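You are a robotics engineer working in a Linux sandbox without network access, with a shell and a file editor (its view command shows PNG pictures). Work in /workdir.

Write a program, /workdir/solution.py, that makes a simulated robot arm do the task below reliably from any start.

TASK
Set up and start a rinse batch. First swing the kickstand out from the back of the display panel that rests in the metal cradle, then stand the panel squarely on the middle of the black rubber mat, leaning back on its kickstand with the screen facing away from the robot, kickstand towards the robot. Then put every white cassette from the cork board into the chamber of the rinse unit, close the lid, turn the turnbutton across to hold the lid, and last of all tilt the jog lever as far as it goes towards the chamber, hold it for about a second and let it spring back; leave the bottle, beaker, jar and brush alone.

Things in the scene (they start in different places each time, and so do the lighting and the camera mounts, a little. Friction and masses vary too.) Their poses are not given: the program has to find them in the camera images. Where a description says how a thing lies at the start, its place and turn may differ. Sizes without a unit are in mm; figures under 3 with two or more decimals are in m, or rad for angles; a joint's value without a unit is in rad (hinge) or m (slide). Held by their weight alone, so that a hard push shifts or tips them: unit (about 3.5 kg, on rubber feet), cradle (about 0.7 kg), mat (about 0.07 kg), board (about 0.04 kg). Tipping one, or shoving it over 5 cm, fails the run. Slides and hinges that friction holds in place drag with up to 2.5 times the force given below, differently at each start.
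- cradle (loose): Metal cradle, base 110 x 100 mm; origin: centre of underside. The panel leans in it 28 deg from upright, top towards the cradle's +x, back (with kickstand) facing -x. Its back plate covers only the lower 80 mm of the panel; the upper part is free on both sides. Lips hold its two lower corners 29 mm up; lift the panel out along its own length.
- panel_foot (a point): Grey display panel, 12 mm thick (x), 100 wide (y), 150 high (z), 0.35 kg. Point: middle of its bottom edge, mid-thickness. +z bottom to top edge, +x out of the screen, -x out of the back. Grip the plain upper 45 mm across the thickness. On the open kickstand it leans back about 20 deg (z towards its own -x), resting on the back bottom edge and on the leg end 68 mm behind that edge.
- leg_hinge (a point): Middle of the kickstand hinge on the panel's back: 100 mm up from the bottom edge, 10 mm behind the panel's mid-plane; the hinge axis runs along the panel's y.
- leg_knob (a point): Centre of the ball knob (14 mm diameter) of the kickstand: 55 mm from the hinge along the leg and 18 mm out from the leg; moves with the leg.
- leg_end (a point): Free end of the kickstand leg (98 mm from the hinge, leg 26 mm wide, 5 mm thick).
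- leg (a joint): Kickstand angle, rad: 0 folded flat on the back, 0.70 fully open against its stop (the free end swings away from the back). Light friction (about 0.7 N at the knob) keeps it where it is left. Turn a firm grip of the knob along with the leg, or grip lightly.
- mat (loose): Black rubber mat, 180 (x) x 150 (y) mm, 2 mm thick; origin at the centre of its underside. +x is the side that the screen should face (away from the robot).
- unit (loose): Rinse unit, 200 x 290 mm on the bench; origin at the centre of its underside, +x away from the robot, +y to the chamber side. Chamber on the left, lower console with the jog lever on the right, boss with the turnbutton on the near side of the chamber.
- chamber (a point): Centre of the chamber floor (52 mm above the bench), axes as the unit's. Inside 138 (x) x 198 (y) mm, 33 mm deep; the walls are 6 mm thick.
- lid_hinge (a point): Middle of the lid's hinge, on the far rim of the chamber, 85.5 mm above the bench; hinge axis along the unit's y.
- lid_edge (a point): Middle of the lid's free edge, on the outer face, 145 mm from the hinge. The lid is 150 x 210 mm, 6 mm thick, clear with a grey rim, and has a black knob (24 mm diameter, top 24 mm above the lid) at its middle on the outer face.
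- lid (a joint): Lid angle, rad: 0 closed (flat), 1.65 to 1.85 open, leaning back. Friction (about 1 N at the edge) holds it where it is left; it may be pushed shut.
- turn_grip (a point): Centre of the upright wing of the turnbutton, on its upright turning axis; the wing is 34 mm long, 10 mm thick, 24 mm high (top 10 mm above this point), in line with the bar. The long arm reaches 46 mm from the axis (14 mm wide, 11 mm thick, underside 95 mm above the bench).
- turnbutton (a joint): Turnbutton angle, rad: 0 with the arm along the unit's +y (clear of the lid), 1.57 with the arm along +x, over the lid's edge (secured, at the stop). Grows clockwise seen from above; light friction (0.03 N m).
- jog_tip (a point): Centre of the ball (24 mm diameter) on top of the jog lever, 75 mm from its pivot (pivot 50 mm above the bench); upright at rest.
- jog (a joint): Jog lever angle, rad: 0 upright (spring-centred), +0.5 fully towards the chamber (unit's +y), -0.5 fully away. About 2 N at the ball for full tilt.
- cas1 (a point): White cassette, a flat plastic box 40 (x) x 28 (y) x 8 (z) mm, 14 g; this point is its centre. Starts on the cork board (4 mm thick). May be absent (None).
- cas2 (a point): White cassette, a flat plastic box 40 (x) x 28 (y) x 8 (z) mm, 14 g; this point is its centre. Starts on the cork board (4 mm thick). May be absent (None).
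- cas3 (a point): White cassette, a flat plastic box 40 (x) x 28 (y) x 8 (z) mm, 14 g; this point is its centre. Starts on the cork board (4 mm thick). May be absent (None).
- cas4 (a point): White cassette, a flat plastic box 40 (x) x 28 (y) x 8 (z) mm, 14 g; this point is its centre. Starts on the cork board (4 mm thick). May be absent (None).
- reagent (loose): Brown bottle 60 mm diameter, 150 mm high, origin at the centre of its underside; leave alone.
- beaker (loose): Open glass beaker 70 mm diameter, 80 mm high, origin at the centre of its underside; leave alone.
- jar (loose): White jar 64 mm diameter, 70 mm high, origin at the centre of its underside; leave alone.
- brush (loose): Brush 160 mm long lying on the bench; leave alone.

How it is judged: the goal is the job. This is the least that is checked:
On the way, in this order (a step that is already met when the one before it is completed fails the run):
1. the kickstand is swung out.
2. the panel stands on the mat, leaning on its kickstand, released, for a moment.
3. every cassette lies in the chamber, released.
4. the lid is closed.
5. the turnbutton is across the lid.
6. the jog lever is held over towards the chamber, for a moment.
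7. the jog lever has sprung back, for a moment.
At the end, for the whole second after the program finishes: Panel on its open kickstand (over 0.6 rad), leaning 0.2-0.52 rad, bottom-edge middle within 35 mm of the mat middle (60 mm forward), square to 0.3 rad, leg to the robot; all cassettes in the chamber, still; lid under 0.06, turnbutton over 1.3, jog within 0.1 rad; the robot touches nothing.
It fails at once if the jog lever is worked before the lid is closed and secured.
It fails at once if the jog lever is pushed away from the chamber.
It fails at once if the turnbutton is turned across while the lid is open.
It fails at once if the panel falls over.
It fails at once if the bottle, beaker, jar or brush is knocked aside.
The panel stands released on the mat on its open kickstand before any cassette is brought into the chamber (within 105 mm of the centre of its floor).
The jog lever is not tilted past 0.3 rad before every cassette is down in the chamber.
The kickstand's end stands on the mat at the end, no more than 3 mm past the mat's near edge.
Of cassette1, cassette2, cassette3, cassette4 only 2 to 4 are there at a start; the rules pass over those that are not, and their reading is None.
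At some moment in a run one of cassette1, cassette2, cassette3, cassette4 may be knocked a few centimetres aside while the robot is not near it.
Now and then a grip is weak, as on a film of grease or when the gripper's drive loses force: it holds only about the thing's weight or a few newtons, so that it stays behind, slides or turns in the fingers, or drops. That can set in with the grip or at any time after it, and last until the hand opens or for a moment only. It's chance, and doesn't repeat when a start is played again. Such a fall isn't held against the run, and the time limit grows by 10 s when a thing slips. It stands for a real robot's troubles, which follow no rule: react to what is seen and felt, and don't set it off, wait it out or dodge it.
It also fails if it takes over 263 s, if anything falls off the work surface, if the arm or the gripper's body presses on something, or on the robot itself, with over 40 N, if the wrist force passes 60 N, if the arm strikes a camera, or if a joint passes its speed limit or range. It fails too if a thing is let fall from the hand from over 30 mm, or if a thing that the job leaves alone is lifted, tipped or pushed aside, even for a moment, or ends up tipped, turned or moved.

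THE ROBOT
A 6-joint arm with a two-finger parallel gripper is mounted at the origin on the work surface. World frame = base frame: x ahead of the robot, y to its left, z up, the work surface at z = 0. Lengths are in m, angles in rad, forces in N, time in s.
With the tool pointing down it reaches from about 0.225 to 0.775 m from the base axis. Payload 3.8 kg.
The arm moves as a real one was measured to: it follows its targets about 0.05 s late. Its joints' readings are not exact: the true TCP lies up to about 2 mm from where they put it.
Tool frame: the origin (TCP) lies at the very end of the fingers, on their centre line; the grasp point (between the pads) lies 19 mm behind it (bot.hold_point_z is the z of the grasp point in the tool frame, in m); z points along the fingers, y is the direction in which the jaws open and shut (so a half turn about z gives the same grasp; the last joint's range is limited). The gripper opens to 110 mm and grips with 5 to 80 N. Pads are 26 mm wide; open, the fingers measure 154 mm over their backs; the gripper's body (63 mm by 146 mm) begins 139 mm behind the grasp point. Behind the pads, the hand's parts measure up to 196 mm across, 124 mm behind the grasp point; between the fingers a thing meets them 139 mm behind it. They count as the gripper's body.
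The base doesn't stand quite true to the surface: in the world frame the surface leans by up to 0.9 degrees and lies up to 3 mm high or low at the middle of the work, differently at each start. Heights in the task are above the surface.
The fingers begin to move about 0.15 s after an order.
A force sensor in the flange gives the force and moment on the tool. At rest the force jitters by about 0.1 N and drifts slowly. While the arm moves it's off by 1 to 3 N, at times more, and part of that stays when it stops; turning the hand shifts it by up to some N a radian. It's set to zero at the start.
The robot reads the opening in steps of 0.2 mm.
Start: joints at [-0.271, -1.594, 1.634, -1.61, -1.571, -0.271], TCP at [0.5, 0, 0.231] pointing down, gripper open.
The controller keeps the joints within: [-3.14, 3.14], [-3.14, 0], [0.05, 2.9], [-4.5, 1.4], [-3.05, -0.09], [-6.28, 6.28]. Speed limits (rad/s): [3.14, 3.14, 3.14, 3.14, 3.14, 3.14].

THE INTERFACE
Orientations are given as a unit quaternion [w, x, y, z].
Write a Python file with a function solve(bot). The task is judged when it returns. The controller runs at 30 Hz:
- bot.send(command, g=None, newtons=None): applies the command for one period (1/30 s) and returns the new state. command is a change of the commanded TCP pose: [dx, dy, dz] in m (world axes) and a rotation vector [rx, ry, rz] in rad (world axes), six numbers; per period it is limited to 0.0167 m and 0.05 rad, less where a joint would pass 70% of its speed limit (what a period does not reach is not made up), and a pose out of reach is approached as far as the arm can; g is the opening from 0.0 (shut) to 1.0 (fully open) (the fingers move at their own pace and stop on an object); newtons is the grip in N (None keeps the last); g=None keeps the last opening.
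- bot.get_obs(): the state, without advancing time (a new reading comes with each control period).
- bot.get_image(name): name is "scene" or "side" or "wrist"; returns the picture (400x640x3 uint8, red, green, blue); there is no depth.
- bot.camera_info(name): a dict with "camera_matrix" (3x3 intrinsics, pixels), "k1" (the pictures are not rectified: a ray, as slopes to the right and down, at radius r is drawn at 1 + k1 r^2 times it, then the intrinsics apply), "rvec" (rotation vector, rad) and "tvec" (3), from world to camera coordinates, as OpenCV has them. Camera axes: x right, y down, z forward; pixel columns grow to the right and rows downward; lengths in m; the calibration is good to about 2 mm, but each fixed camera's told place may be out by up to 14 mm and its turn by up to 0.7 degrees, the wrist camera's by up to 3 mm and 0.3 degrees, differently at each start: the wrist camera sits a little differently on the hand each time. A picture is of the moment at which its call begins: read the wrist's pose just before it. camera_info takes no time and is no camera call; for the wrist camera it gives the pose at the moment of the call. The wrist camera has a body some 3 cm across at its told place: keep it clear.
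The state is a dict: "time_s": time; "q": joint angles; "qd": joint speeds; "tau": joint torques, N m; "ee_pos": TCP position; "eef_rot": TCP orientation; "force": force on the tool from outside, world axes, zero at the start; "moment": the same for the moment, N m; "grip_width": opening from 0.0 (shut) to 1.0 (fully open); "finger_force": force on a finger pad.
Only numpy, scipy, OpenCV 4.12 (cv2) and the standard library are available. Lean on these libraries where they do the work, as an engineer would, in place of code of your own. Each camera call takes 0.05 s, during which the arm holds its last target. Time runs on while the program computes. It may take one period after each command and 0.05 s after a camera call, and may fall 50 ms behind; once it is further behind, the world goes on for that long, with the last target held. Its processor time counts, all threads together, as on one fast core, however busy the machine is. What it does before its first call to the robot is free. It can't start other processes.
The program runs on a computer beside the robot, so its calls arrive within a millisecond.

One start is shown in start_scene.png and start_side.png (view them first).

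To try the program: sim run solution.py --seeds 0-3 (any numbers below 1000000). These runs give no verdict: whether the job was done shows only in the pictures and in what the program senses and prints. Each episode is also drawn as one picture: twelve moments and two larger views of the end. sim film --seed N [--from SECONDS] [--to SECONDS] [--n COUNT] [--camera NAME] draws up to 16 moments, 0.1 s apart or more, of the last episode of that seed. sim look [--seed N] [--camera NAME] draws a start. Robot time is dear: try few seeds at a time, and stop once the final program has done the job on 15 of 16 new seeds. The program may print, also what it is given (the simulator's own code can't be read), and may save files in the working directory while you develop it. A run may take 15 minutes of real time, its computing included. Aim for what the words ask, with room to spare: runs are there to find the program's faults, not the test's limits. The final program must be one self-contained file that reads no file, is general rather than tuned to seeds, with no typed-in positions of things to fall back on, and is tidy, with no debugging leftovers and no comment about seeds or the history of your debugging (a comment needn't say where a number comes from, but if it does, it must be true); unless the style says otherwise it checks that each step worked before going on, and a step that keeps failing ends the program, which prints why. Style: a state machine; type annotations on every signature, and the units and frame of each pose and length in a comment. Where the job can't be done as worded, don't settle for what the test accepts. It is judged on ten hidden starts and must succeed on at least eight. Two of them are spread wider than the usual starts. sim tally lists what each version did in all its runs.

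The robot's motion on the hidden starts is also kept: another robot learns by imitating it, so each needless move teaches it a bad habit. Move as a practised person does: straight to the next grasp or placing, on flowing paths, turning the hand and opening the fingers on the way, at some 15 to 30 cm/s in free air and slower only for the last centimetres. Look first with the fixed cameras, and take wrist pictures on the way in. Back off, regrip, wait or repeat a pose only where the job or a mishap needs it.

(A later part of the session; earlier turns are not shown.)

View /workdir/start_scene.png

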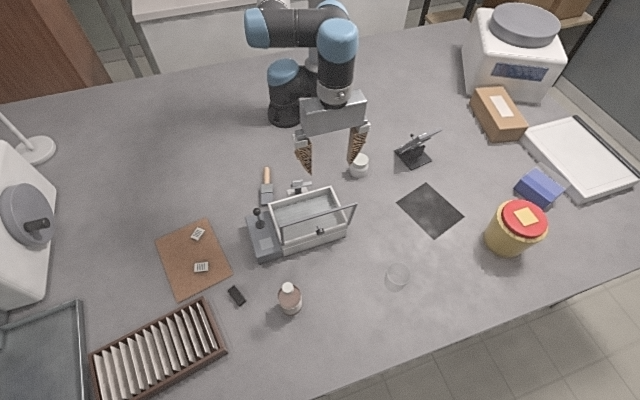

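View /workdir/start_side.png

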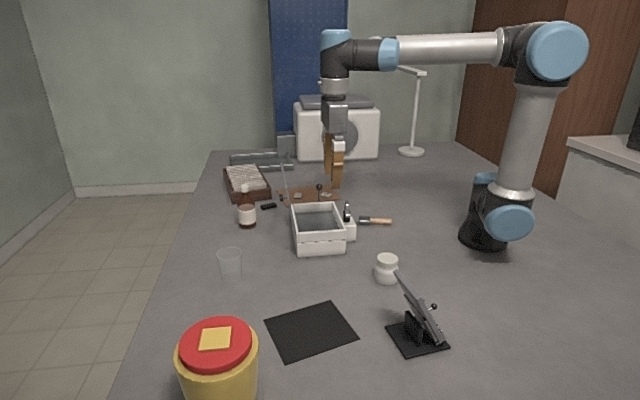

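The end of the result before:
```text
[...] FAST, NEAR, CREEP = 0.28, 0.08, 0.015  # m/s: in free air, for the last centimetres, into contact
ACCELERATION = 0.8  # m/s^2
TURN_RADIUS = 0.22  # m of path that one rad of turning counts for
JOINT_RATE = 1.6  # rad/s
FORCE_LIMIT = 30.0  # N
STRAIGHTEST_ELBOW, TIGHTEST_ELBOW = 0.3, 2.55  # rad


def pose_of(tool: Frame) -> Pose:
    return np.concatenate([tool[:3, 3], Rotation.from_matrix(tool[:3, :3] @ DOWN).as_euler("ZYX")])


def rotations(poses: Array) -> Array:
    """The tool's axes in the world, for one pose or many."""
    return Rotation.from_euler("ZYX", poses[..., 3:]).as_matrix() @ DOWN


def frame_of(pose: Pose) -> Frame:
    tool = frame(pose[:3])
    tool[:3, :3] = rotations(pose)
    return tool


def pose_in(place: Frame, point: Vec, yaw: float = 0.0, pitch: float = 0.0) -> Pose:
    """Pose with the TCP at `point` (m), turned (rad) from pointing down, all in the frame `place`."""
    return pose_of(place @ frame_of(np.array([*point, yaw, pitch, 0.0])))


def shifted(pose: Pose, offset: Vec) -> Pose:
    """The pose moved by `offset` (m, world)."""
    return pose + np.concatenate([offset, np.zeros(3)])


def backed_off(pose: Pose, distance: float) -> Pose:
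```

```bash
cd /workdir && sed -n 1,400p solution.py
```

```bash
cd /workdir && sed -n 400,760p solution.py
```

```bash
cd /workdir && sed -n 760,1130p solution.py
```

```bash
cd /workdir && sed -n 1130,1500p solution.py
```

```text
"""Set up and start a rinse batch: kickstand, panel, cassettes, lid, turnbutton, jog lever.

Units are m, rad, N and s; px marks pixels. Frames:
  world   the robot's base: x ahead, y left, z up.
  tool    origin at the fingertips (TCP), z along the fingers, y along the jaws' travel.
  thing   origin on the bench under the thing's middle (for the unit: under the chamber's
          middle), z along the bench's normal, x and y as in the task's description.
  panel   origin at the middle of its bottom edge, x out of the screen, z to the top edge.
A Frame is a 4x4 transform, into the world unless its comment says otherwise. A Pose is the tool's
[x, y, z, yaw, pitch, roll] in the world (ZYX angles; all zero is pointing down as at the start).

Things are found by fitting edge models to the pictures. One Kalman filter holds their places, the
bench's plane and the errors of the camera mounts, so that every picture improves all of them.
"""
from __future__ import annotations

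from collections import Counter
from dataclasses import dataclass, field
from enum import Enum, auto
from itertools import product
from typing import Any, Callable, Sequence

import cv2
import numpy as np
from scipy.ndimage import gaussian_filter1d, maximum_filter
from scipy.spatial.transform import Rotation

cv2.setNumThreads(1)

Array = np.ndarray
Frame = np.ndarray
Pose = np.ndarray
Vec = Sequence[float] | np.ndarray


class State(Enum):
    SURVEY = auto()
    SWING_KICKSTAND = auto()
    TAKE_PANEL = auto()
    STAND_PANEL = auto()
    FIND_PANEL = auto()
    TAKE_CASSETTE = auto()
    LOAD_CASSETTE = auto()
    FIND_CASSETTES = auto()
    CLOSE_LID = auto()
    SECURE_LID = auto()
    JOG = auto()
    DONE = auto()


class StepFailed(Exception):
    """A step did not have the intended result; `resume` is the state to go on in, if not the same."""

    def __init__(self, reason: str, resume: State | None = None) -> None:
        super().__init__(reason)
        self.resume = resume


# ---------------------------------------------------------------- geometry

def frame(origin: Vec = (0, 0, 0), rotvec: Vec = (0, 0, 0)) -> Frame:
    """Transform from an origin (m) and a rotation vector (rad), both in the parent frame."""
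    out = np.eye(4)
    out[:3, :3] = cv2.Rodrigues(np.array(rotvec, float))[0]
    out[:3, 3] = origin
    return out


def apply(tf: Frame, points: Vec) -> Array:
    """Points (m) taken from the transform's own frame into its parent's."""
    return np.asarray(points, float) @ tf[:3, :3].T + tf[:3, 3]


def unit_vector(v: Array) -> Array:
    return v / np.maximum(np.linalg.norm(v, axis=-1, keepdims=True), 1e-12)


def wrap(angle: float, period: float) -> float:
    """The equivalent angle (rad) nearest to zero."""
    return (angle + period / 2) % period - period / 2


# ---------------------------------------------------------------- edge models

@dataclass
class Shape:
    """Edges, balls and sight-blocking boxes of a thing; m, in the thing's frame."""
    points: Array = field(default_factory=lambda: np.zeros((0, 3)))
    tangents: Array = field(default_factory=lambda: np.zeros((0, 3)))
    # For each point, the RGB mix that is higher to the left of the edge; zero where that varies.
    contrasts: Array = field(default_factory=lambda: np.zeros((0, 3)))
    balls: list[tuple[Array, float]] = field(default_factory=list)  # centre, radius
    solids: list[Frame] = field(default_factory=list)  # each maps the cube [-1, 1]^3 onto a box

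    def __add__(self, other: Shape) -> Shape:
        return Shape(np.vstack([self.points, other.points]), np.vstack([self.tangents, other.tangents]),
                     np.vstack([self.contrasts, other.contrasts]),
                     self.balls + other.balls, self.solids + other.solids)

    def moved(self, tf: Frame) -> Shape:
        return Shape(apply(tf, self.points), self.tangents @ tf[:3, :3].T, self.contrasts,
                     [(apply(tf, c), r) for c, r in self.balls], [tf @ s for s in self.solids])


def line(a: Vec, b: Vec, pitch: float = 0.01, contrast: Vec = (0, 0, 0)) -> Shape:
    """Straight edge from a to b, sampled every `pitch` (all m)."""
    span = np.subtract(b, a)
    count = max(int(round(np.linalg.norm(span) / pitch)), 1)
    along = (np.arange(count)[:, None] + 0.5) / count
    return Shape(np.asarray(a) + along * span, np.tile(unit_vector(span), (count, 1)), np.tile(contrast, (count, 1)))


def rectangle(x: Vec, y: Vec, z: float, pitch: float = 0.01, inside: Vec = (0, 0, 0)) -> Shape:
    """Level outline over the ranges x and y at height z (all m); the RGB mix `inside` is higher inside."""
    corners = [(x[0], y[0], z), (x[1], y[0], z), (x[1], y[1], z), (x[0], y[1], z)]
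    return sum((line(corners[i - 1], corners[i], pitch, inside) for i in range(4)), Shape())


def solid(x: Vec, y: Vec, z: Vec) -> Shape:
    """Box (ranges in m) that hides what lies behind it; shrunk so as not to hide its own edges."""
    ranges = np.array([x, y, z], float)
    tf = np.diag([*(np.ptp(ranges, axis=1) / 2 - 0.0003), 1.0])
    tf[:3, 3] = ranges.mean(axis=1)
    return Shape(solids=[tf])


def box(x: Vec, y: Vec, z: Vec, pitch: float = 0.01) -> Shape:
    """Solid box (ranges in m) with its twelve edges."""
    uprights = (line((a, b, z[0]), (a, b, z[1]), pitch) for a, b in product(x, y))
    return sum(uprights, solid(x, y, z) + rectangle(x, y, z[0], pitch) + rectangle(x, y, z[1], pitch))


def ball(centre: Vec, radius: float) -> Shape:
    return Shape(balls=[(np.array(centre, float), radius)])


def in_sight(points: Array, eye: Array, solids: Sequence[Frame]) -> Array:
    """For each point, whether its line to `eye` misses all the solids; all in one frame, m."""
    to_cube = np.linalg.inv(np.reshape(solids, (-1, 4, 4)))
    start = to_cube[:, :3, :3] @ points.T + to_cube[:, :3, 3:]
    ray = to_cube[:, :3] @ np.append(eye, 1.0)[:, None] - start + 1e-12
    low, high = (-1 - start) / ray, (1 - start) / ray
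    enter, leave = np.minimum(low, high).max(axis=1), np.maximum(low, high).min(axis=1)
    return ~((enter < leave) & (leave > 0) & (enter < 1)).any(axis=0)


def visible_edges(shape: Shape, eye: Array, others: Sequence[Frame]) -> Shape:
    """The edges, balls' outlines included, that no solid hides from `eye`; all in one frame, m."""
    edges = Shape(shape.points, shape.tangents, shape.contrasts)
    around = np.linspace(0, 2 * np.pi, 20, endpoint=False)[:, None]
    for centre, radius in shape.balls:
        sight = unit_vector(centre - eye)
        u = unit_vector(np.cross(sight, (0.3, 1.0, 0.1)))
        v = np.cross(sight, u)
        outward, along = np.cos(around) * u + np.sin(around) * v, np.cos(around) * v - np.sin(around) * u
        edges += Shape(centre + radius * outward, along, np.zeros_like(along))
    seen = in_sight(edges.points, eye, [*shape.solids, *others])
    return Shape(edges.points[seen], edges.tangents[seen], edges.contrasts[seen])


# ---------------------------------------------------------------- the things (m, rad; own frames)

BRIGHT, CORK = np.ones(3) / 3, np.array([1.0, 0.0, -1.0])  # RGB mixes

MAX_OPENING = 0.110
PAD_HALF_WIDTH = 0.013
PAD_MIDDLE = 0.019  # behind the fingertips

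CHAMBER_HALF = np.array([0.069, 0.099])
CHAMBER_FLOOR, RIM_TOP, LID_TOP, CONSOLE_TOP = 0.052, 0.085, 0.0915, 0.049
CHAMBER_X, CHAMBER_Y = (-0.069, 0.069), (-0.099, 0.099)
TUB_X, TUB_Y = (-0.075, 0.075), (-0.105, 0.105)
CONSOLE_X, CONSOLE_Y = (-0.074, 0.074), (-0.183, -0.105)
LID_HINGE = np.array([0.072, 0.0, 0.0855])
WING_TOP, WING_THICKNESS = np.array([-0.0978, 0.0, 0.124]), 0.01  # on the turnbutton's axis
JOG_PIVOT, JOG_LENGTH, JOG_RADIUS, JOG_STOP = np.array([-0.03, -0.145, 0.05]), 0.075, 0.012, 0.5
RIM = rectangle(TUB_X, TUB_Y, RIM_TOP, inside=BRIGHT) + rectangle(CHAMBER_X, CHAMBER_Y, RIM_TOP, inside=-BRIGHT)

BOARD_HALF, BOARD_TOP = np.array([0.115, 0.085]), 0.004
BOARD = rectangle((-0.115, 0.115), (-0.085, 0.085), BOARD_TOP, inside=CORK)
MAT_TOP = 0.002
MAT = rectangle((-0.09, 0.09), (-0.075, 0.075), MAT_TOP, inside=-BRIGHT)
CASSETTE_HALF, CASSETTE_HEIGHT = np.array([0.02, 0.014]), 0.008

PANEL_HEIGHT, PANEL_WIDTH, PANEL_THICKNESS = 0.15, 0.1, 0.012
LEG_HINGE, LEG_OPEN = np.array([-0.01, 0.0, 0.1]), 0.70  # panel frame
KNOB = np.array([-0.018, 0.0, -0.055])  # from the hinge, with the leg folded
SEAT = frame((-0.030, 0.0, 0.0265), (0, 0.49, 0))  # the panel's frame in the cradle's
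STANDING_LEAN = 0.345
CRADLE_BASE = rectangle((-0.055, 0.055), (-0.05, 0.05), 0.003)
CRADLE_SOLIDS = (solid((-0.055, 0.055), (-0.05, 0.05), (0, 0.003))
                 + solid((0.006, 0.012), (-0.045, 0.045), (0, 0.08)).moved(SEAT))


def finger_edges(opening: float) -> Shape:
    """The fingers' edges that the wrist camera sees against the bench; m, tool frame."""
    edges = Shape()
    for side in (-1, 1):
        y = side * opening / 2
        edges += line((0.012, y, -0.005), (0.0124, y, -0.1), 0.006)
        edges += line((-0.01, y, -0.001), (0.01, y, -0.001), 0.003)
        edges += line((-0.0126, y + side * 0.0026, -0.005), (-0.0129, y + side * 0.0198, -0.045), 0.003)
    return edges


def jog_ball(angle: float) -> Array:
    """Centre of the jog lever's ball (m, unit frame) at a tilt (rad) towards the chamber."""
    return JOG_PIVOT + JOG_LENGTH * np.array([0, np.sin(angle), np.cos(angle)])


def unit_shape() -> Shape:
    """The unit without its lid and turnbutton."""
    z = (0.005, RIM_TOP)
    shape = RIM + rectangle(TUB_X, TUB_Y, z[0]) + rectangle(CHAMBER_X, CHAMBER_Y, CHAMBER_FLOOR)
    shape += solid(TUB_X, TUB_Y, (z[0], CHAMBER_FLOOR))
    for side in (-1, 1):
        shape += solid((side * 0.069, side * 0.075), TUB_Y, z) + solid(TUB_X, (side * 0.099, side * 0.105), z)
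    for x, y in product(TUB_X, TUB_Y):
        shape += line((x, y, z[0]), (x, y, z[1]))
    shape += box(CONSOLE_X, CONSOLE_Y, (z[0], CONSOLE_TOP)) + ball(jog_ball(0.0), JOG_RADIUS)
    return shape + box((-0.124, -0.075), (-0.033, 0.033), (z[0], 0.058))


UNIT = unit_shape()
# What stands up from the unit: the lid at any open angle, the jog lever and the turnbutton.
UNIT_FITTINGS = (solid((0.07, 0.125), TUB_Y, (RIM_TOP, 0.233))
                 + solid((-0.042, -0.018), (-0.157, -0.133), (CONSOLE_TOP, 0.137))
                 + solid((-0.11, -0.08), (-0.02, 0.046), (0.058, 0.124)))


def leg_frame(angle: float) -> Frame:
    """The kickstand's frame in the panel's, at an opening angle (rad)."""
    return frame(LEG_HINGE, (0, angle, 0))


LEG = (ball(KNOB, 0.007) + line((-0.0025, -0.013, -0.098), (-0.0025, 0.013, -0.098), 0.006)
       + line((-0.0025, -0.013, -0.006), (-0.0025, -0.013, -0.098))
       + line((-0.0025, 0.013, -0.006), (-0.0025, 0.013, -0.098)))
SLAB = box((-0.006, 0.006), (-0.05, 0.05), (0, PANEL_HEIGHT), 0.007)


def panel_shape(leg_angle: float) -> Shape:
    return SLAB + LEG.moved(leg_frame(leg_angle))


def standing(lean: float) -> Frame:
    """The panel's frame when it leans back (rad) on its rear edge on the mat, in a thing frame."""
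    return frame((-0.006, 0, MAT_TOP), (0, -lean, 0)) @ frame((0.006, 0, 0))


def cradle_outline() -> Shape:
    """Level edges of the loaded cradle: its base, the panel's top and the kickstand's hinge."""
    top = line((0, -0.05, PANEL_HEIGHT), (0, 0.05, PANEL_HEIGHT), 0.007)
    hinge = line(LEG_HINGE - (0, 0.018, 0), LEG_HINGE + (0, 0.018, 0), 0.007)
    return CRADLE_BASE + (top + hinge).moved(SEAT)


def cassette_shape(floor: float) -> Shape:
    """A cassette that lies `floor` (m) above the bench, with its top edges."""
    x, y, top = (-0.02, 0.02), (-0.014, 0.014), floor + CASSETTE_HEIGHT
    return solid(x, y, (floor, top)) + rectangle(x, y, top, 0.003)


# ---------------------------------------------------------------- pictures

WIDTH, HEIGHT = 640, 400  # px


@dataclass
class View:
    """One picture with its lens distortion taken out."""
    camera: str
    image: Array  # RGB, float, scaled so that the bench is about 1
    matrix: Array  # intrinsics, px
    told: Frame  # the camera's told place in the world
    tool: Frame  # the tool in the world
    opening: float  # of the jaws, m
    free: Array  # False where the hand is in the way or the picture ends


def project(matrix: Array, points: Array) -> Array:
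    """Pixels of points given in m in the camera's frame."""
    return points[:, :2] / np.maximum(points[:, 2:], 0.01) * matrix[0, 0] + matrix[:2, 2]


def hand_hulls(opening: float) -> list[Array]:
    """Corners of convex bodies round each finger, its holder and the palm; m, tool frame."""
    hulls = [np.array(list(product((-0.034, 0.034), (-0.1, 0.1), (-0.166, -0.19))))]
    for side in (-1, 1):
        finger = [(0.0, 0.002), (0.004, 0.002), (0.026, -0.06), (0.03, -0.125), (0.0, -0.125)]
        holder = list(product((0.0, 0.048), (-0.125, -0.16)))
        for profile, half_width in ((finger, 0.015), (holder, 0.022)):
            hulls.append(np.array([(x, side * (opening / 2 + y), z)
                                   for x in (-half_width, half_width) for y, z in profile]))
    return hulls


UNDISTORT: dict[str, tuple[Array, Array]] = {}


def make_view(camera: str, info: dict[str, Any], picture: Array, obs: dict[str, Any]) -> View:
    matrix = np.asarray(info["camera_matrix"], float)
    if camera not in UNDISTORT:
        UNDISTORT[camera] = cv2.initUndistortRectifyMap(
            matrix, np.array([info["k1"], 0, 0, 0]), None, matrix, (WIDTH, HEIGHT), cv2.CV_16SC2)
    image = cv2.remap(picture, *UNDISTORT[camera], cv2.INTER_LINEAR, borderMode=cv2.BORDER_REPLICATE)
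    bench_level = np.median(image[100:340:8, 120:520:8])
    image = cv2.GaussianBlur(image.astype(np.float32) / np.float32(bench_level), (3, 3), 0.6)
    to_camera = frame(np.ravel(info["tvec"]), np.ravel(info["rvec"]))
    tool, opening = tool_frame(obs), obs["grip_width"] * MAX_OPENING
    free = np.zeros((HEIGHT, WIDTH), np.uint8)
    free[6:-6, 6:-6] = 1
    for hull in hand_hulls(opening):
        outline = cv2.convexHull(project(matrix, apply(to_camera @ tool, hull)).astype(np.int32))
        cv2.fillConvexPoly(free, outline, 0)
        cv2.polylines(free, [outline], True, 0, 9)
    return View(camera, image, matrix, np.linalg.inv(to_camera), tool, opening, free > 0)


def tool_frame(obs: dict[str, Any]) -> Frame:
    return frame(obs["ee_pos"], Rotation.from_quat(obs["eef_rot"], scalar_first=True).as_rotvec())


@dataclass
class Trace:
    """A shape's visible edge points in one view."""
    points: Array  # m, world
    in_camera: Array  # m, camera frame
    pixels: Array
    normals: Array  # unit vectors to the left of the edge, in the picture
    contrasts: Array


def edge_strength(view: View, trace: Trace, reach: int) -> Array:
    """Colour gradient across each edge point, at every px from -reach to reach along its normal."""
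    steps = np.arange(-reach - 1, reach + 2)[None, :, None]
    along = trace.normals[:, None, ::-1] * (1, -1)
    centre = trace.pixels[:, None] + steps * trace.normals[:, None]
    profile = sum(cv2.remap(view.image, (centre + k * along).astype(np.float32), None, cv2.INTER_LINEAR,
                            borderMode=cv2.BORDER_REPLICATE) for k in (-1.2, 0, 1.2)) / 3
    gradient = (profile[:, 2:] - profile[:, :-2]) / 2
    expected = np.maximum(gradient @ trace.contrasts[:, :, None], 0)[..., 0]
    return np.where(trace.contrasts.any(axis=1)[:, None], expected, np.sqrt(np.mean(gradient ** 2, axis=2)))


FAINT_EDGE, CLEAR_EDGE = 0.015, 0.06  # gradients, in bench brightness per px


def best_shift(view: View, traces: Sequence[Trace], reach: int) -> Array:
    """The one shift (px, up to `reach`) that lays all the traces best on the picture's edges."""
    span = int(reach * 1.42) + 1
    shifts = np.mgrid[-reach:reach + 1, -reach:reach + 1].reshape(2, -1)
    score = np.zeros(shifts.shape[1])
    for trace in traces:
        strength = np.tanh(edge_strength(view, trace, span) / (2 * CLEAR_EDGE))
        if reach > 8:  # a large shift is not quite the same all over the picture
            strength = gaussian_filter1d(strength, 1.2, axis=1)
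        index = np.rint(trace.normals @ shifts).astype(int) + span
        score += np.take_along_axis(strength, index, axis=1).sum(axis=0) / np.sqrt(len(index))
    return shifts[:, score.argmax()]


def match_edges(view: View, trace: Trace, reach: int) -> tuple[Array, Array]:
    """Distance (px) along each normal to the nearest good edge, and a 0..1 trust in it."""
    strength = edge_strength(view, trace, reach + 1)
    left, mid, right = strength[:, :-2], strength[:, 1:-1], strength[:, 2:]
    steps = np.arange(-reach, reach + 1)
    peaks = np.where((mid >= left) & (mid > right) & (mid > FAINT_EDGE), mid, 0.0)
    pick = np.arange(len(mid)), (np.sqrt(peaks) * np.exp(-(steps / reach) ** 2)).argmax(axis=1)
    bend = np.minimum(left[pick] - 2 * mid[pick] + right[pick], -1e-6)
    fraction = np.clip((left[pick] - right[pick]) / (2 * bend), -0.5, 0.5)
    return steps[pick[1]] + fraction, np.minimum(peaks[pick] / CLEAR_EDGE, 1.0)


# ---------------------------------------------------------------- the estimate of the scene

CAMERAS = ("wrist", "scene", "side")
THINGS = ("unit", "board", "mat", "cradle", "panel", "cassette")
# State: each camera's shift (m) and turn (rad) in its own frame; the bench's height (m) at
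# WORK_MIDDLE and its slopes along x and y; each thing's x, y (m) and yaw (rad) in the world.
SLOT = {name: slice(6 * i, 6 * i + 6) for i, name in enumerate(CAMERAS)}
SLOT |= {name: slice(18 + 3 * i, 21 + 3 * i) for i, name in enumerate(("bench", *THINGS))}
WORK_MIDDLE = np.array([0.5, 0.0])  # m, world
EDGE_SIGMA = 1.5  # px; generous, as neighbouring edge points err alike


class Scene:
    """Iterated extended Kalman filter over cameras, bench and things, fed with edge matches."""

    def __init__(self) -> None:
        sigma = [0.002] * 3 + [0.003] * 3 + ([0.008] * 3 + [0.007] * 3) * 2 + [0.002, 0.008, 0.008]
        sigma += [0.02, 0.02, 0.15] * len(THINGS)
        self.state = np.zeros(len(sigma))
        self.covariance = np.diag(np.square(sigma))
        self.shapes: dict[str, Shape] = {}

    def copy(self) -> Scene:
        twin = Scene()
        twin.state, twin.covariance, twin.shapes = self.state.copy(), self.covariance.copy(), dict(self.shapes)
        return twin
```

```text
        return twin

    def on_bench(self, x: float, y: float, yaw: float = 0.0) -> Frame:
        """Frame on the bench at world x, y (m), turned by yaw (rad) about the bench's normal."""
        height, slope_x, slope_y = self.state[SLOT["bench"]]
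        z = height + slope_x * (x - WORK_MIDDLE[0]) + slope_y * (y - WORK_MIDDLE[1])
        return frame((x, y, z), (slope_y, -slope_x, 0)) @ frame(rotvec=(0, 0, yaw))

    def place(self, name: str) -> Frame:
        return self.on_bench(*self.state[SLOT[name]])

    def yaw(self, name: str) -> float:
        return float(self.state[SLOT[name]][2])

    def eye(self, view: View) -> Frame:
        """The camera's corrected place in the world."""
        error = self.state[SLOT[view.camera]]
        return view.told @ frame(error[:3], error[3:])

    def put(self, name: str, shape: Shape, place: Vec) -> None:
        """Enter a thing at a rough x, y (m) and yaw (rad) in the world."""
        self.shapes[name] = shape
        self.state[SLOT[name]] = place
        self.loosen(name, 0.01)

    def loosen(self, name: str, distance: float) -> None:
        """Allow for a thing having moved by about `distance` (m)."""
        self.covariance[SLOT[name], SLOT[name]] += np.diag(np.square([distance, distance, distance * 10]))

    def trace(self, view: View, name: str, shape: Shape | None = None) -> Trace:
        """Where the view should show a thing's edges; "hand" stands for the fingers."""
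        eye = self.eye(view)
        if name == "hand":
            place, shape, others = view.tool, finger_edges(view.opening), []
        else:
            place, shape = self.place(name), shape or self.shapes[name]
            others = [np.linalg.solve(place, self.place(other)) @ s
                      for other, known in self.shapes.items() if other != name for s in known.solids]
        edges = visible_edges(shape, np.linalg.solve(place, eye[:, 3])[:3], others)
        to_camera = np.linalg.solve(eye, place)
        in_camera = apply(to_camera, edges.points)
        pixels = project(view.matrix, in_camera)
        ahead = project(view.matrix, apply(to_camera, edges.points + 0.001 * edges.tangents))
        normals = unit_vector(ahead - pixels)[:, ::-1] * (1, -1)
        column, row = np.clip(pixels, 0, (WIDTH - 1, HEIGHT - 1)).astype(int).T
        keep = view.free[row, column] | (name == "hand")
        return Trace(apply(place, edges.points[keep]), in_camera[keep], pixels[keep], normals[keep],
                     edges.contrasts[keep])

    def jacobian(self, view: View, name: str, trace: Trace) -> Array:
        """How far (px) each edge point moves along its normal per unit of each state entry."""
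        p = trace.in_camera
        pull = np.column_stack([trace.normals, -(trace.normals * p[:, :2]).sum(axis=1) / p[:, 2]])
        pull *= view.matrix[0, 0] / p[:, 2:]
        out = np.zeros((len(p), len(self.state)))
        out[:, SLOT[view.camera]] = np.hstack([-pull, np.cross(pull, p)])
        if name != "hand":
            pull = pull @ self.eye(view)[:3, :3].T
            arm = trace.points - self.place(name)[:3, 3]
            out[:, SLOT[name]] = np.column_stack([pull[:, :2], np.cross(arm, pull)[:, 2]])
            slopes = pull[:, 2:] * (trace.points[:, :2] - WORK_MIDDLE) - pull[:, :2] * arm[:, 2:]
            out[:, SLOT["bench"]] = np.column_stack([pull[:, 2], slopes])
        return out

    def fit(self, views: Sequence[View], names: Sequence[str], shift: int = 0,
            reaches: Sequence[int] = (4, 3, 2, 2)) -> None:
        """Update on the things' edges; they may lie `shift` px off, then `reaches` px, in turn."""
        prior, prior_information = self.state.copy(), np.linalg.inv(self.covariance)
        for reach in reaches:
            information, gradient = prior_information.copy(), prior_information @ (prior - self.state)
            for view in views:
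                traces = {name: self.trace(view, name) for name in names}
                traces = {name: trace for name, trace in traces.items() if len(trace.pixels) >= 8}
                offset = best_shift(view, list(traces.values()), shift) if shift and traces else np.zeros(2)
                for name, trace in traces.items():
                    trace.pixels += offset
                    miss, trust = match_edges(view, trace, reach)
                    weight = trust / (1 + (miss / (0.3 * reach)) ** 2) / EDGE_SIGMA ** 2
                    jacobian = self.jacobian(view, name, trace)
                    information += jacobian.T @ (jacobian * weight[:, None])
                    gradient += jacobian.T @ (weight * (miss + trace.normals @ offset))
            self.state += np.linalg.solve(information, gradient)
            shift = 0
        self.covariance = np.linalg.inv(information)

    def support(self, views: Sequence[View], name: str, shape: Shape | None = None) -> float:
        """Share (0..1) of the expected edge points that lie on an edge in the pictures."""
        hits = [np.zeros(5)]
        for view in views:
            trace = self.trace(view, name, shape)
            if len(trace.pixels):
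                miss, trust = match_edges(view, trace, 2)
                hits.append(np.sqrt(trust) * np.exp(-(miss / 1.2) ** 2))
        return float(np.concatenate(hits).mean())

    def plan_view(self, view: View, grid: Frame, size: tuple[int, int]) -> tuple[Array, Array]:
        """The picture and its free mask on a plane; `grid` takes (column, row, 0) to the world."""
        homography = view.matrix @ np.linalg.solve(self.eye(view), grid)[:3, [0, 1, 3]]
        image = cv2.warpPerspective(view.image, homography, size, borderMode=cv2.BORDER_REPLICATE,
                                    flags=cv2.INTER_LINEAR | cv2.WARP_INVERSE_MAP)
        free = cv2.warpPerspective(view.free.view(np.uint8), homography, size,
                                   flags=cv2.INTER_NEAREST | cv2.WARP_INVERSE_MAP)
        return image, free


# ---------------------------------------------------------------- searching the bench

SEARCH_CORNER, SEARCH_CELL, SEARCH_SIZE = (0.05, -0.78), 0.004, (220, 390)  # m in the world; m; cells
REACH = (0.22, 0.82)  # m from the base axis
DIRECTIONS = 12


def search_grid(scene: Scene, height: float) -> Frame:
    """Takes the search maps' (column, row, 0) to the world, `height` (m) above the bench."""
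    return scene.on_bench(*SEARCH_CORNER) @ frame((0, 0, height)) @ np.diag([SEARCH_CELL] * 3 + [1])


def edge_maps(scene: Scene, views: Sequence[View], height: float) -> Array:
    """Edge evidence on the plane `height` (m) above the bench, one map for each edge direction."""
    grid = search_grid(scene, height)
    maps = np.zeros((DIRECTIONS, *SEARCH_SIZE[::-1]), np.float32)
    for view in views:
        image, free = scene.plan_view(view, grid, SEARCH_SIZE)
        grey = cv2.cvtColor(image, cv2.COLOR_RGB2GRAY)
        dx, dy = (cv2.Sobel(grey, cv2.CV_32F, *order, scale=1 / 8) * free for order in ((1, 0), (0, 1)))
        for i, angle in enumerate(np.arange(DIRECTIONS) * np.pi / DIRECTIONS):
            c, s = float(np.cos(angle)), float(np.sin(angle))
            across = np.abs(c * dy - s * dx) - 1.5 * np.abs(c * dx + s * dy)
            maps[i] += np.clip(across / (1.5 * CLEAR_EDGE), 0, 1)
    return np.array([cv2.GaussianBlur(m, (5, 5), 0.9) for m in maps])


def outline_candidates(scene: Scene, views: Sequence[View], outline: Shape, max_yaw: float) -> list[Array]:
    """Places (world x, y in m, yaw in rad) that suit a level outline, in reach and vacant."""
    heights = outline.points[:, 2]
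    maps = {h: edge_maps(scene, views, h) for h in set(heights)}
    margin = int(np.linalg.norm(outline.points[:, :2], axis=1).max() / SEARCH_CELL) + 1
    columns, rows = np.subtract(SEARCH_SIZE, 2 * margin)
    yaws = np.arange(-max_yaw, max_yaw, 0.06)
    score = np.zeros((len(yaws), rows, columns), np.float32)
    for plane, yaw in zip(score, yaws):
        turned = outline.moved(frame(rotvec=(0, 0, yaw)))
        cells = np.rint(turned.points[:, :2] / SEARCH_CELL).astype(int) + margin
        angles = np.arctan2(turned.tangents[:, 1], turned.tangents[:, 0])
        directions = np.rint(angles * DIRECTIONS / np.pi).astype(int) % DIRECTIONS
        for (column, row), direction, height in zip(cells, directions, heights):
            plane += maps[height][direction, row:row + rows, column:column + columns]
    row, column = np.indices((rows, columns)) + margin
    radius = np.hypot(SEARCH_CORNER[0] + column * SEARCH_CELL, SEARCH_CORNER[1] + row * SEARCH_CELL)
    best = score.max(axis=0) * ((radius > REACH[0]) & (radius < REACH[1]))
    for other in scene.shapes:
        centre = (scene.place(other)[:2, 3] - SEARCH_CORNER) / SEARCH_CELL - margin
        cv2.circle(best, centre.astype(int).tolist(), int((0.15 if other == "unit" else 0.1) / SEARCH_CELL), 0, -1)
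    peaks = np.argwhere(best == maximum_filter(best, 7))
    peaks = peaks[np.argsort(-best[tuple(peaks.T)])[:3]]
    return [np.array([*(SEARCH_CORNER + (peak[::-1] + margin) * SEARCH_CELL),
                      yaws[score[:, peak[0], peak[1]].argmax()]]) for peak in peaks]


def board_candidates(scene: Scene, view: View) -> list[Array]:
    """Places (world x, y in m, yaw in rad) of cork-coloured patches, nearest the board's size first."""
    image, free = scene.plan_view(view, search_grid(scene, BOARD_TOP), SEARCH_SIZE)
    red, green, blue = cv2.split(cv2.blur(image, (3, 3)))
    cork = ((red - blue > 0.2 * red) & (red > 1.08 * green) & (red > 0.6)).astype(np.uint8) & free
    cork = cv2.morphologyEx(cork, cv2.MORPH_OPEN, np.ones((3, 3), np.uint8))
    patches = []
    for contour in cv2.findContours(cork, cv2.RETR_EXTERNAL, cv2.CHAIN_APPROX_SIMPLE)[0]:
        centre, sides, degrees = cv2.minAreaRect(contour)
        misfit = np.abs(np.sort(sides)[::-1] * SEARCH_CELL - 2 * BOARD_HALF).sum()
        yaw = wrap(np.radians(degrees + (90 if sides[0] < sides[1] else 0)), np.pi)
        patches.append((misfit, np.array([*(SEARCH_CORNER + np.multiply(centre, SEARCH_CELL)), yaw])))
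    return [place for _, place in sorted(patches, key=lambda patch: patch[0])[:2]]


def locate(scene: Scene, views: Sequence[View], name: str, shape: Shape, places: Sequence[Array]) -> Scene:
    """The scene with one more thing, fitted from the best of `places` (world x, y in m, yaw in rad)."""
    best_support, best = 0.0, scene
    for place in places:
        trial = scene.copy()
        trial.put(name, shape, place)
        trial.fit(views, [name], shift=3)
        support = trial.support(views, name)
        if support > best_support + 0.05:
            best_support, best = support, trial
    if best_support < 0.3:
        raise StepFailed(f"the {name} was not found in the pictures")
    return best


def locate_all(views: Sequence[View]) -> Scene:
    """Find the unit, board, mat and cradle; `views` are in the order of CAMERAS."""
    wrist, overhead, side = views
    scene = Scene()
    scene.fit([wrist], ["hand"], shift=5)
    # The told camera places disagree, so things are first found in one picture alone,
    # and the other two pictures are then lined up with all of them at once.
    scene = locate(scene, [overhead], "board", BOARD, board_candidates(scene, overhead))
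    scene = locate(scene, [overhead], "unit", UNIT, outline_candidates(scene, [overhead], RIM, 0.8))
    scene = locate(scene, [overhead], "mat", MAT, outline_candidates(scene, [overhead], MAT, 1.2))
    scene.fit([wrist], list(scene.shapes), shift=28, reaches=(6, 4, 3, 2))
    scene.fit([side], list(scene.shapes), shift=20, reaches=(6, 4, 3, 2))
    loaded_cradle = CRADLE_BASE + CRADLE_SOLIDS + panel_shape(0.0).moved(SEAT)
    scene = locate(scene, views, "cradle", loaded_cradle, outline_candidates(scene, views, cradle_outline(), 1.3))
    scene.covariance = Scene().covariance  # the same pictures once more, all together
    scene.fit([wrist], ["hand"])
    scene.fit(views, list(scene.shapes), reaches=(6, 4, 3, 2))
    return scene


def joint_angle(scene: Scene, views: Sequence[View], name: str, part: Callable[[float], Shape],
                angles: Array) -> float:
    """The one of `angles` (rad) at which a thing's moving part best matches the pictures."""
    support = [scene.support(views, name, part(angle)) for angle in angles]
    return float(angles[gaussian_filter1d(support, 0.7).argmax()])


@dataclass
class Cassette:
    place: Array  # world x, y (m) and yaw (rad)
    floor: float  # height (m) above the bench of what it lies on
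    score: float  # correlation with the template


@dataclass
class Pattern:
    """Top views of a cassette at every 10 degrees of yaw."""
    cell: float  # m per px
    least: float  # correlation that counts as a find
    templates: list[Array]


PATTERN_YAWS = np.arange(0, np.pi, np.pi / 18)  # rad


def cassette_pattern(cell: float, half_size: float, blur: float, least: float) -> Pattern:
    """Square templates reaching `half_size` from the cassette's middle, blurred by `blur` (all m)."""
    size = 2 * int(half_size / cell) + 1
    x, y = np.meshgrid(*[(np.arange(4 * size) - (4 * size - 1) / 2) * cell / 4] * 2)
    templates = []
    for yaw in PATTERN_YAWS:
        u, v = x * np.cos(yaw) + y * np.sin(yaw), y * np.cos(yaw) - x * np.sin(yaw)
        body = (np.abs(u) < CASSETTE_HALF[0]) & (np.abs(v) < CASSETTE_HALF[1])
        slots = (np.abs(u) < 0.012) & (np.abs(v) < 0.01) & (np.abs(wrap(u, 0.005)) < 0.001)
        fine = cv2.GaussianBlur((body & ~slots).astype(np.float32), (0, 0), 4 * blur / cell)
        templates.append(cv2.resize(fine, (size, size), interpolation=cv2.INTER_AREA))
    return Pattern(cell, least, templates)


# The outline shows on a darker ground; the slots show on any ground, but only from close by.
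FROM_AFAR = [cassette_pattern(0.0025, 0.027, 0.002, 0.74)]
FROM_WRIST = [cassette_pattern(0.0015, 0.027, 0.001, 0.77)]
FROM_CLOSE = [*FROM_WRIST, cassette_pattern(0.0012, 0.0125, 0.0011, 0.72)]


def detect_cassettes(scene: Scene, view: View, patterns: Sequence[Pattern], area: Frame, half: Vec,
                   floor: float) -> list[Cassette]:
    """Cassettes lying `floor` (m) above the bench within `half` (m) of the area's origin."""
    found: list[Cassette] = []
    for pattern in patterns:
        size = len(pattern.templates[0])
        reach = (np.asarray(half) / pattern.cell).astype(int) + size // 2
        grid = area @ frame((*(-reach * pattern.cell), floor + CASSETTE_HEIGHT)) @ np.diag([pattern.cell] * 3 + [1])
        image, free = scene.plan_view(view, grid, tuple(2 * reach + 1))
        blue = np.ascontiguousarray(image[..., 2])
        scores = np.array([cv2.matchTemplate(blue, t, cv2.TM_CCOEFF_NORMED) for t in pattern.templates])
        variance = cv2.blur(blue ** 2, (size, size)) - cv2.blur(blue, (size, size)) ** 2
        usable = (variance > 0.04 ** 2) & (cv2.blur(free.astype(np.float32), (9, 9)) > 0.7)
        best = scores.max(axis=0) * usable[size // 2:-(size // 2), size // 2:-(size // 2)]
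        while best.max() > pattern.least:
            row, column = np.unravel_index(best.argmax(), best.shape)
            x, y, _ = apply(grid, (column + size // 2, row + size // 2, 0))
            yaw = np.arctan2(area[1, 0], area[0, 0]) + PATTERN_YAWS[scores[:, row, column].argmax()]
            found.append(Cassette(np.array([x, y, yaw]), floor, float(best[row, column])))
            cv2.circle(best, (int(column), int(row)), int(0.026 / pattern.cell), 0, -1)
    return distinct(found)


def distinct(cassettes: Sequence[Cassette]) -> list[Cassette]:
    """The cassettes without the later sightings of the same one."""
    return [c for i, c in enumerate(cassettes)
            if all(np.linalg.norm(c.place[:2] - earlier.place[:2]) > 0.02 for earlier in cassettes[:i])]


# ---------------------------------------------------------------- the arm

PERIOD = 1 / 30
DOWN = np.diag([-1.0, 1.0, -1.0])  # the tool's axes at zero yaw, pitch and roll
FAST, NEAR, CREEP = 0.28, 0.08, 0.015  # m/s: in free air, for the last centimetres, into contact
ACCELERATION = 0.8  # m/s^2
TURN_RADIUS = 0.22  # m of path that one rad of turning counts for
JOINT_RATE = 1.6  # rad/s
FORCE_LIMIT = 30.0  # N
STRAIGHTEST_ELBOW, TIGHTEST_ELBOW = 0.3, 2.55  # rad


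def pose_of(tool: Frame) -> Pose:
    return np.concatenate([tool[:3, 3], Rotation.from_matrix(tool[:3, :3] @ DOWN).as_euler("ZYX")])


def rotations(poses: Array) -> Array:
    """The tool's axes in the world, for one pose or many."""
    return Rotation.from_euler("ZYX", poses[..., 3:]).as_matrix() @ DOWN


def frame_of(pose: Pose) -> Frame:
    tool = frame(pose[:3])
    tool[:3, :3] = rotations(pose)
    return tool


def pose_in(place: Frame, point: Vec, yaw: float = 0.0, pitch: float = 0.0) -> Pose:
    """Pose with the TCP at `point` (m), turned (rad) from pointing down, all in the frame `place`."""
    return pose_of(place @ frame_of(np.array([*point, yaw, pitch, 0.0])))


def shifted(pose: Pose, offset: Vec) -> Pose:
    """The pose moved by `offset` (m, world)."""
    return pose + np.concatenate([offset, np.zeros(3)])


def backed_off(pose: Pose, distance: float) -> Pose:
    """The pose drawn back by `distance` (m) along the fingers."""
    return shifted(pose, -distance * rotations(pose)[:, 2])


def arm_joints(poses: Array) -> Array:
    """Base, shoulder and elbow angles (rad) for poses, by the link lengths of a UR5e."""
    upper, fore = 0.425, 0.3922
    fingers = rotations(poses)[:, :, 2]
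    wrist = poses[:, :3] - 0.3408 * fingers
    radius = np.maximum(np.hypot(wrist[:, 0], wrist[:, 1]), 0.134)
    base = np.arctan2(wrist[:, 1], wrist[:, 0]) - np.arcsin(0.1333 / radius)
    sideways = np.column_stack([-np.sin(base), np.cos(base), np.zeros(len(base))])
    wrist = wrist + 0.0997 * unit_vector(np.cross(sideways, fingers))
    out, up = wrist[:, 0] * np.cos(base) + wrist[:, 1] * np.sin(base), wrist[:, 2] - 0.1625
    elbow = np.arccos(np.clip((out ** 2 + up ** 2 - upper ** 2 - fore ** 2) / (2 * upper * fore), -1, 1))
    shoulder = -np.arctan2(up, out) - np.arctan2(fore * np.sin(elbow), upper + fore * np.cos(elbow))
    return np.column_stack([base, shoulder, elbow])


def within_reach(pose: Pose) -> Pose:
    """The pose, with the wrist leant towards the base about the TCP if the arm needs that."""
    axis = unit_vector(np.array([pose[1], -pose[0], 0.0]))
    tool = frame_of(pose)
    while arm_joints(pose[None])[0, 2] < STRAIGHTEST_ELBOW and tool[2, 2] < -0.7:
        tool[:3, :3] = frame(rotvec=0.04 * axis)[:3, :3] @ tool[:3, :3]
        pose = pose_of(tool)
    return pose


def hand_points(opening: float) -> Array:
    """Points over the fingers, the palm and the wrist camera; m, tool frame."""
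    half = opening / 2
    finger = [(x, side * (half + y), z) for x in (-0.013, 0, 0.013) for side in (-1, 1)
              for y, z in ((0.002, 0), (0.011, -0.02), (0.019, -0.045), (0.024, -0.07), (0.026, -0.095),
                           (0.043, -0.12), (0.043, -0.143))]
    palm = product((-0.032, 0.032), np.linspace(-0.075, 0.075, 5), (-0.158, -0.19, -0.23))
    return np.array([*finger, *palm, (-0.1, -0.005, -0.205), (-0.065, -0.005, -0.205)])


def clearance(poses: Array, points: Array, solids: Sequence[Frame]) -> float:
```

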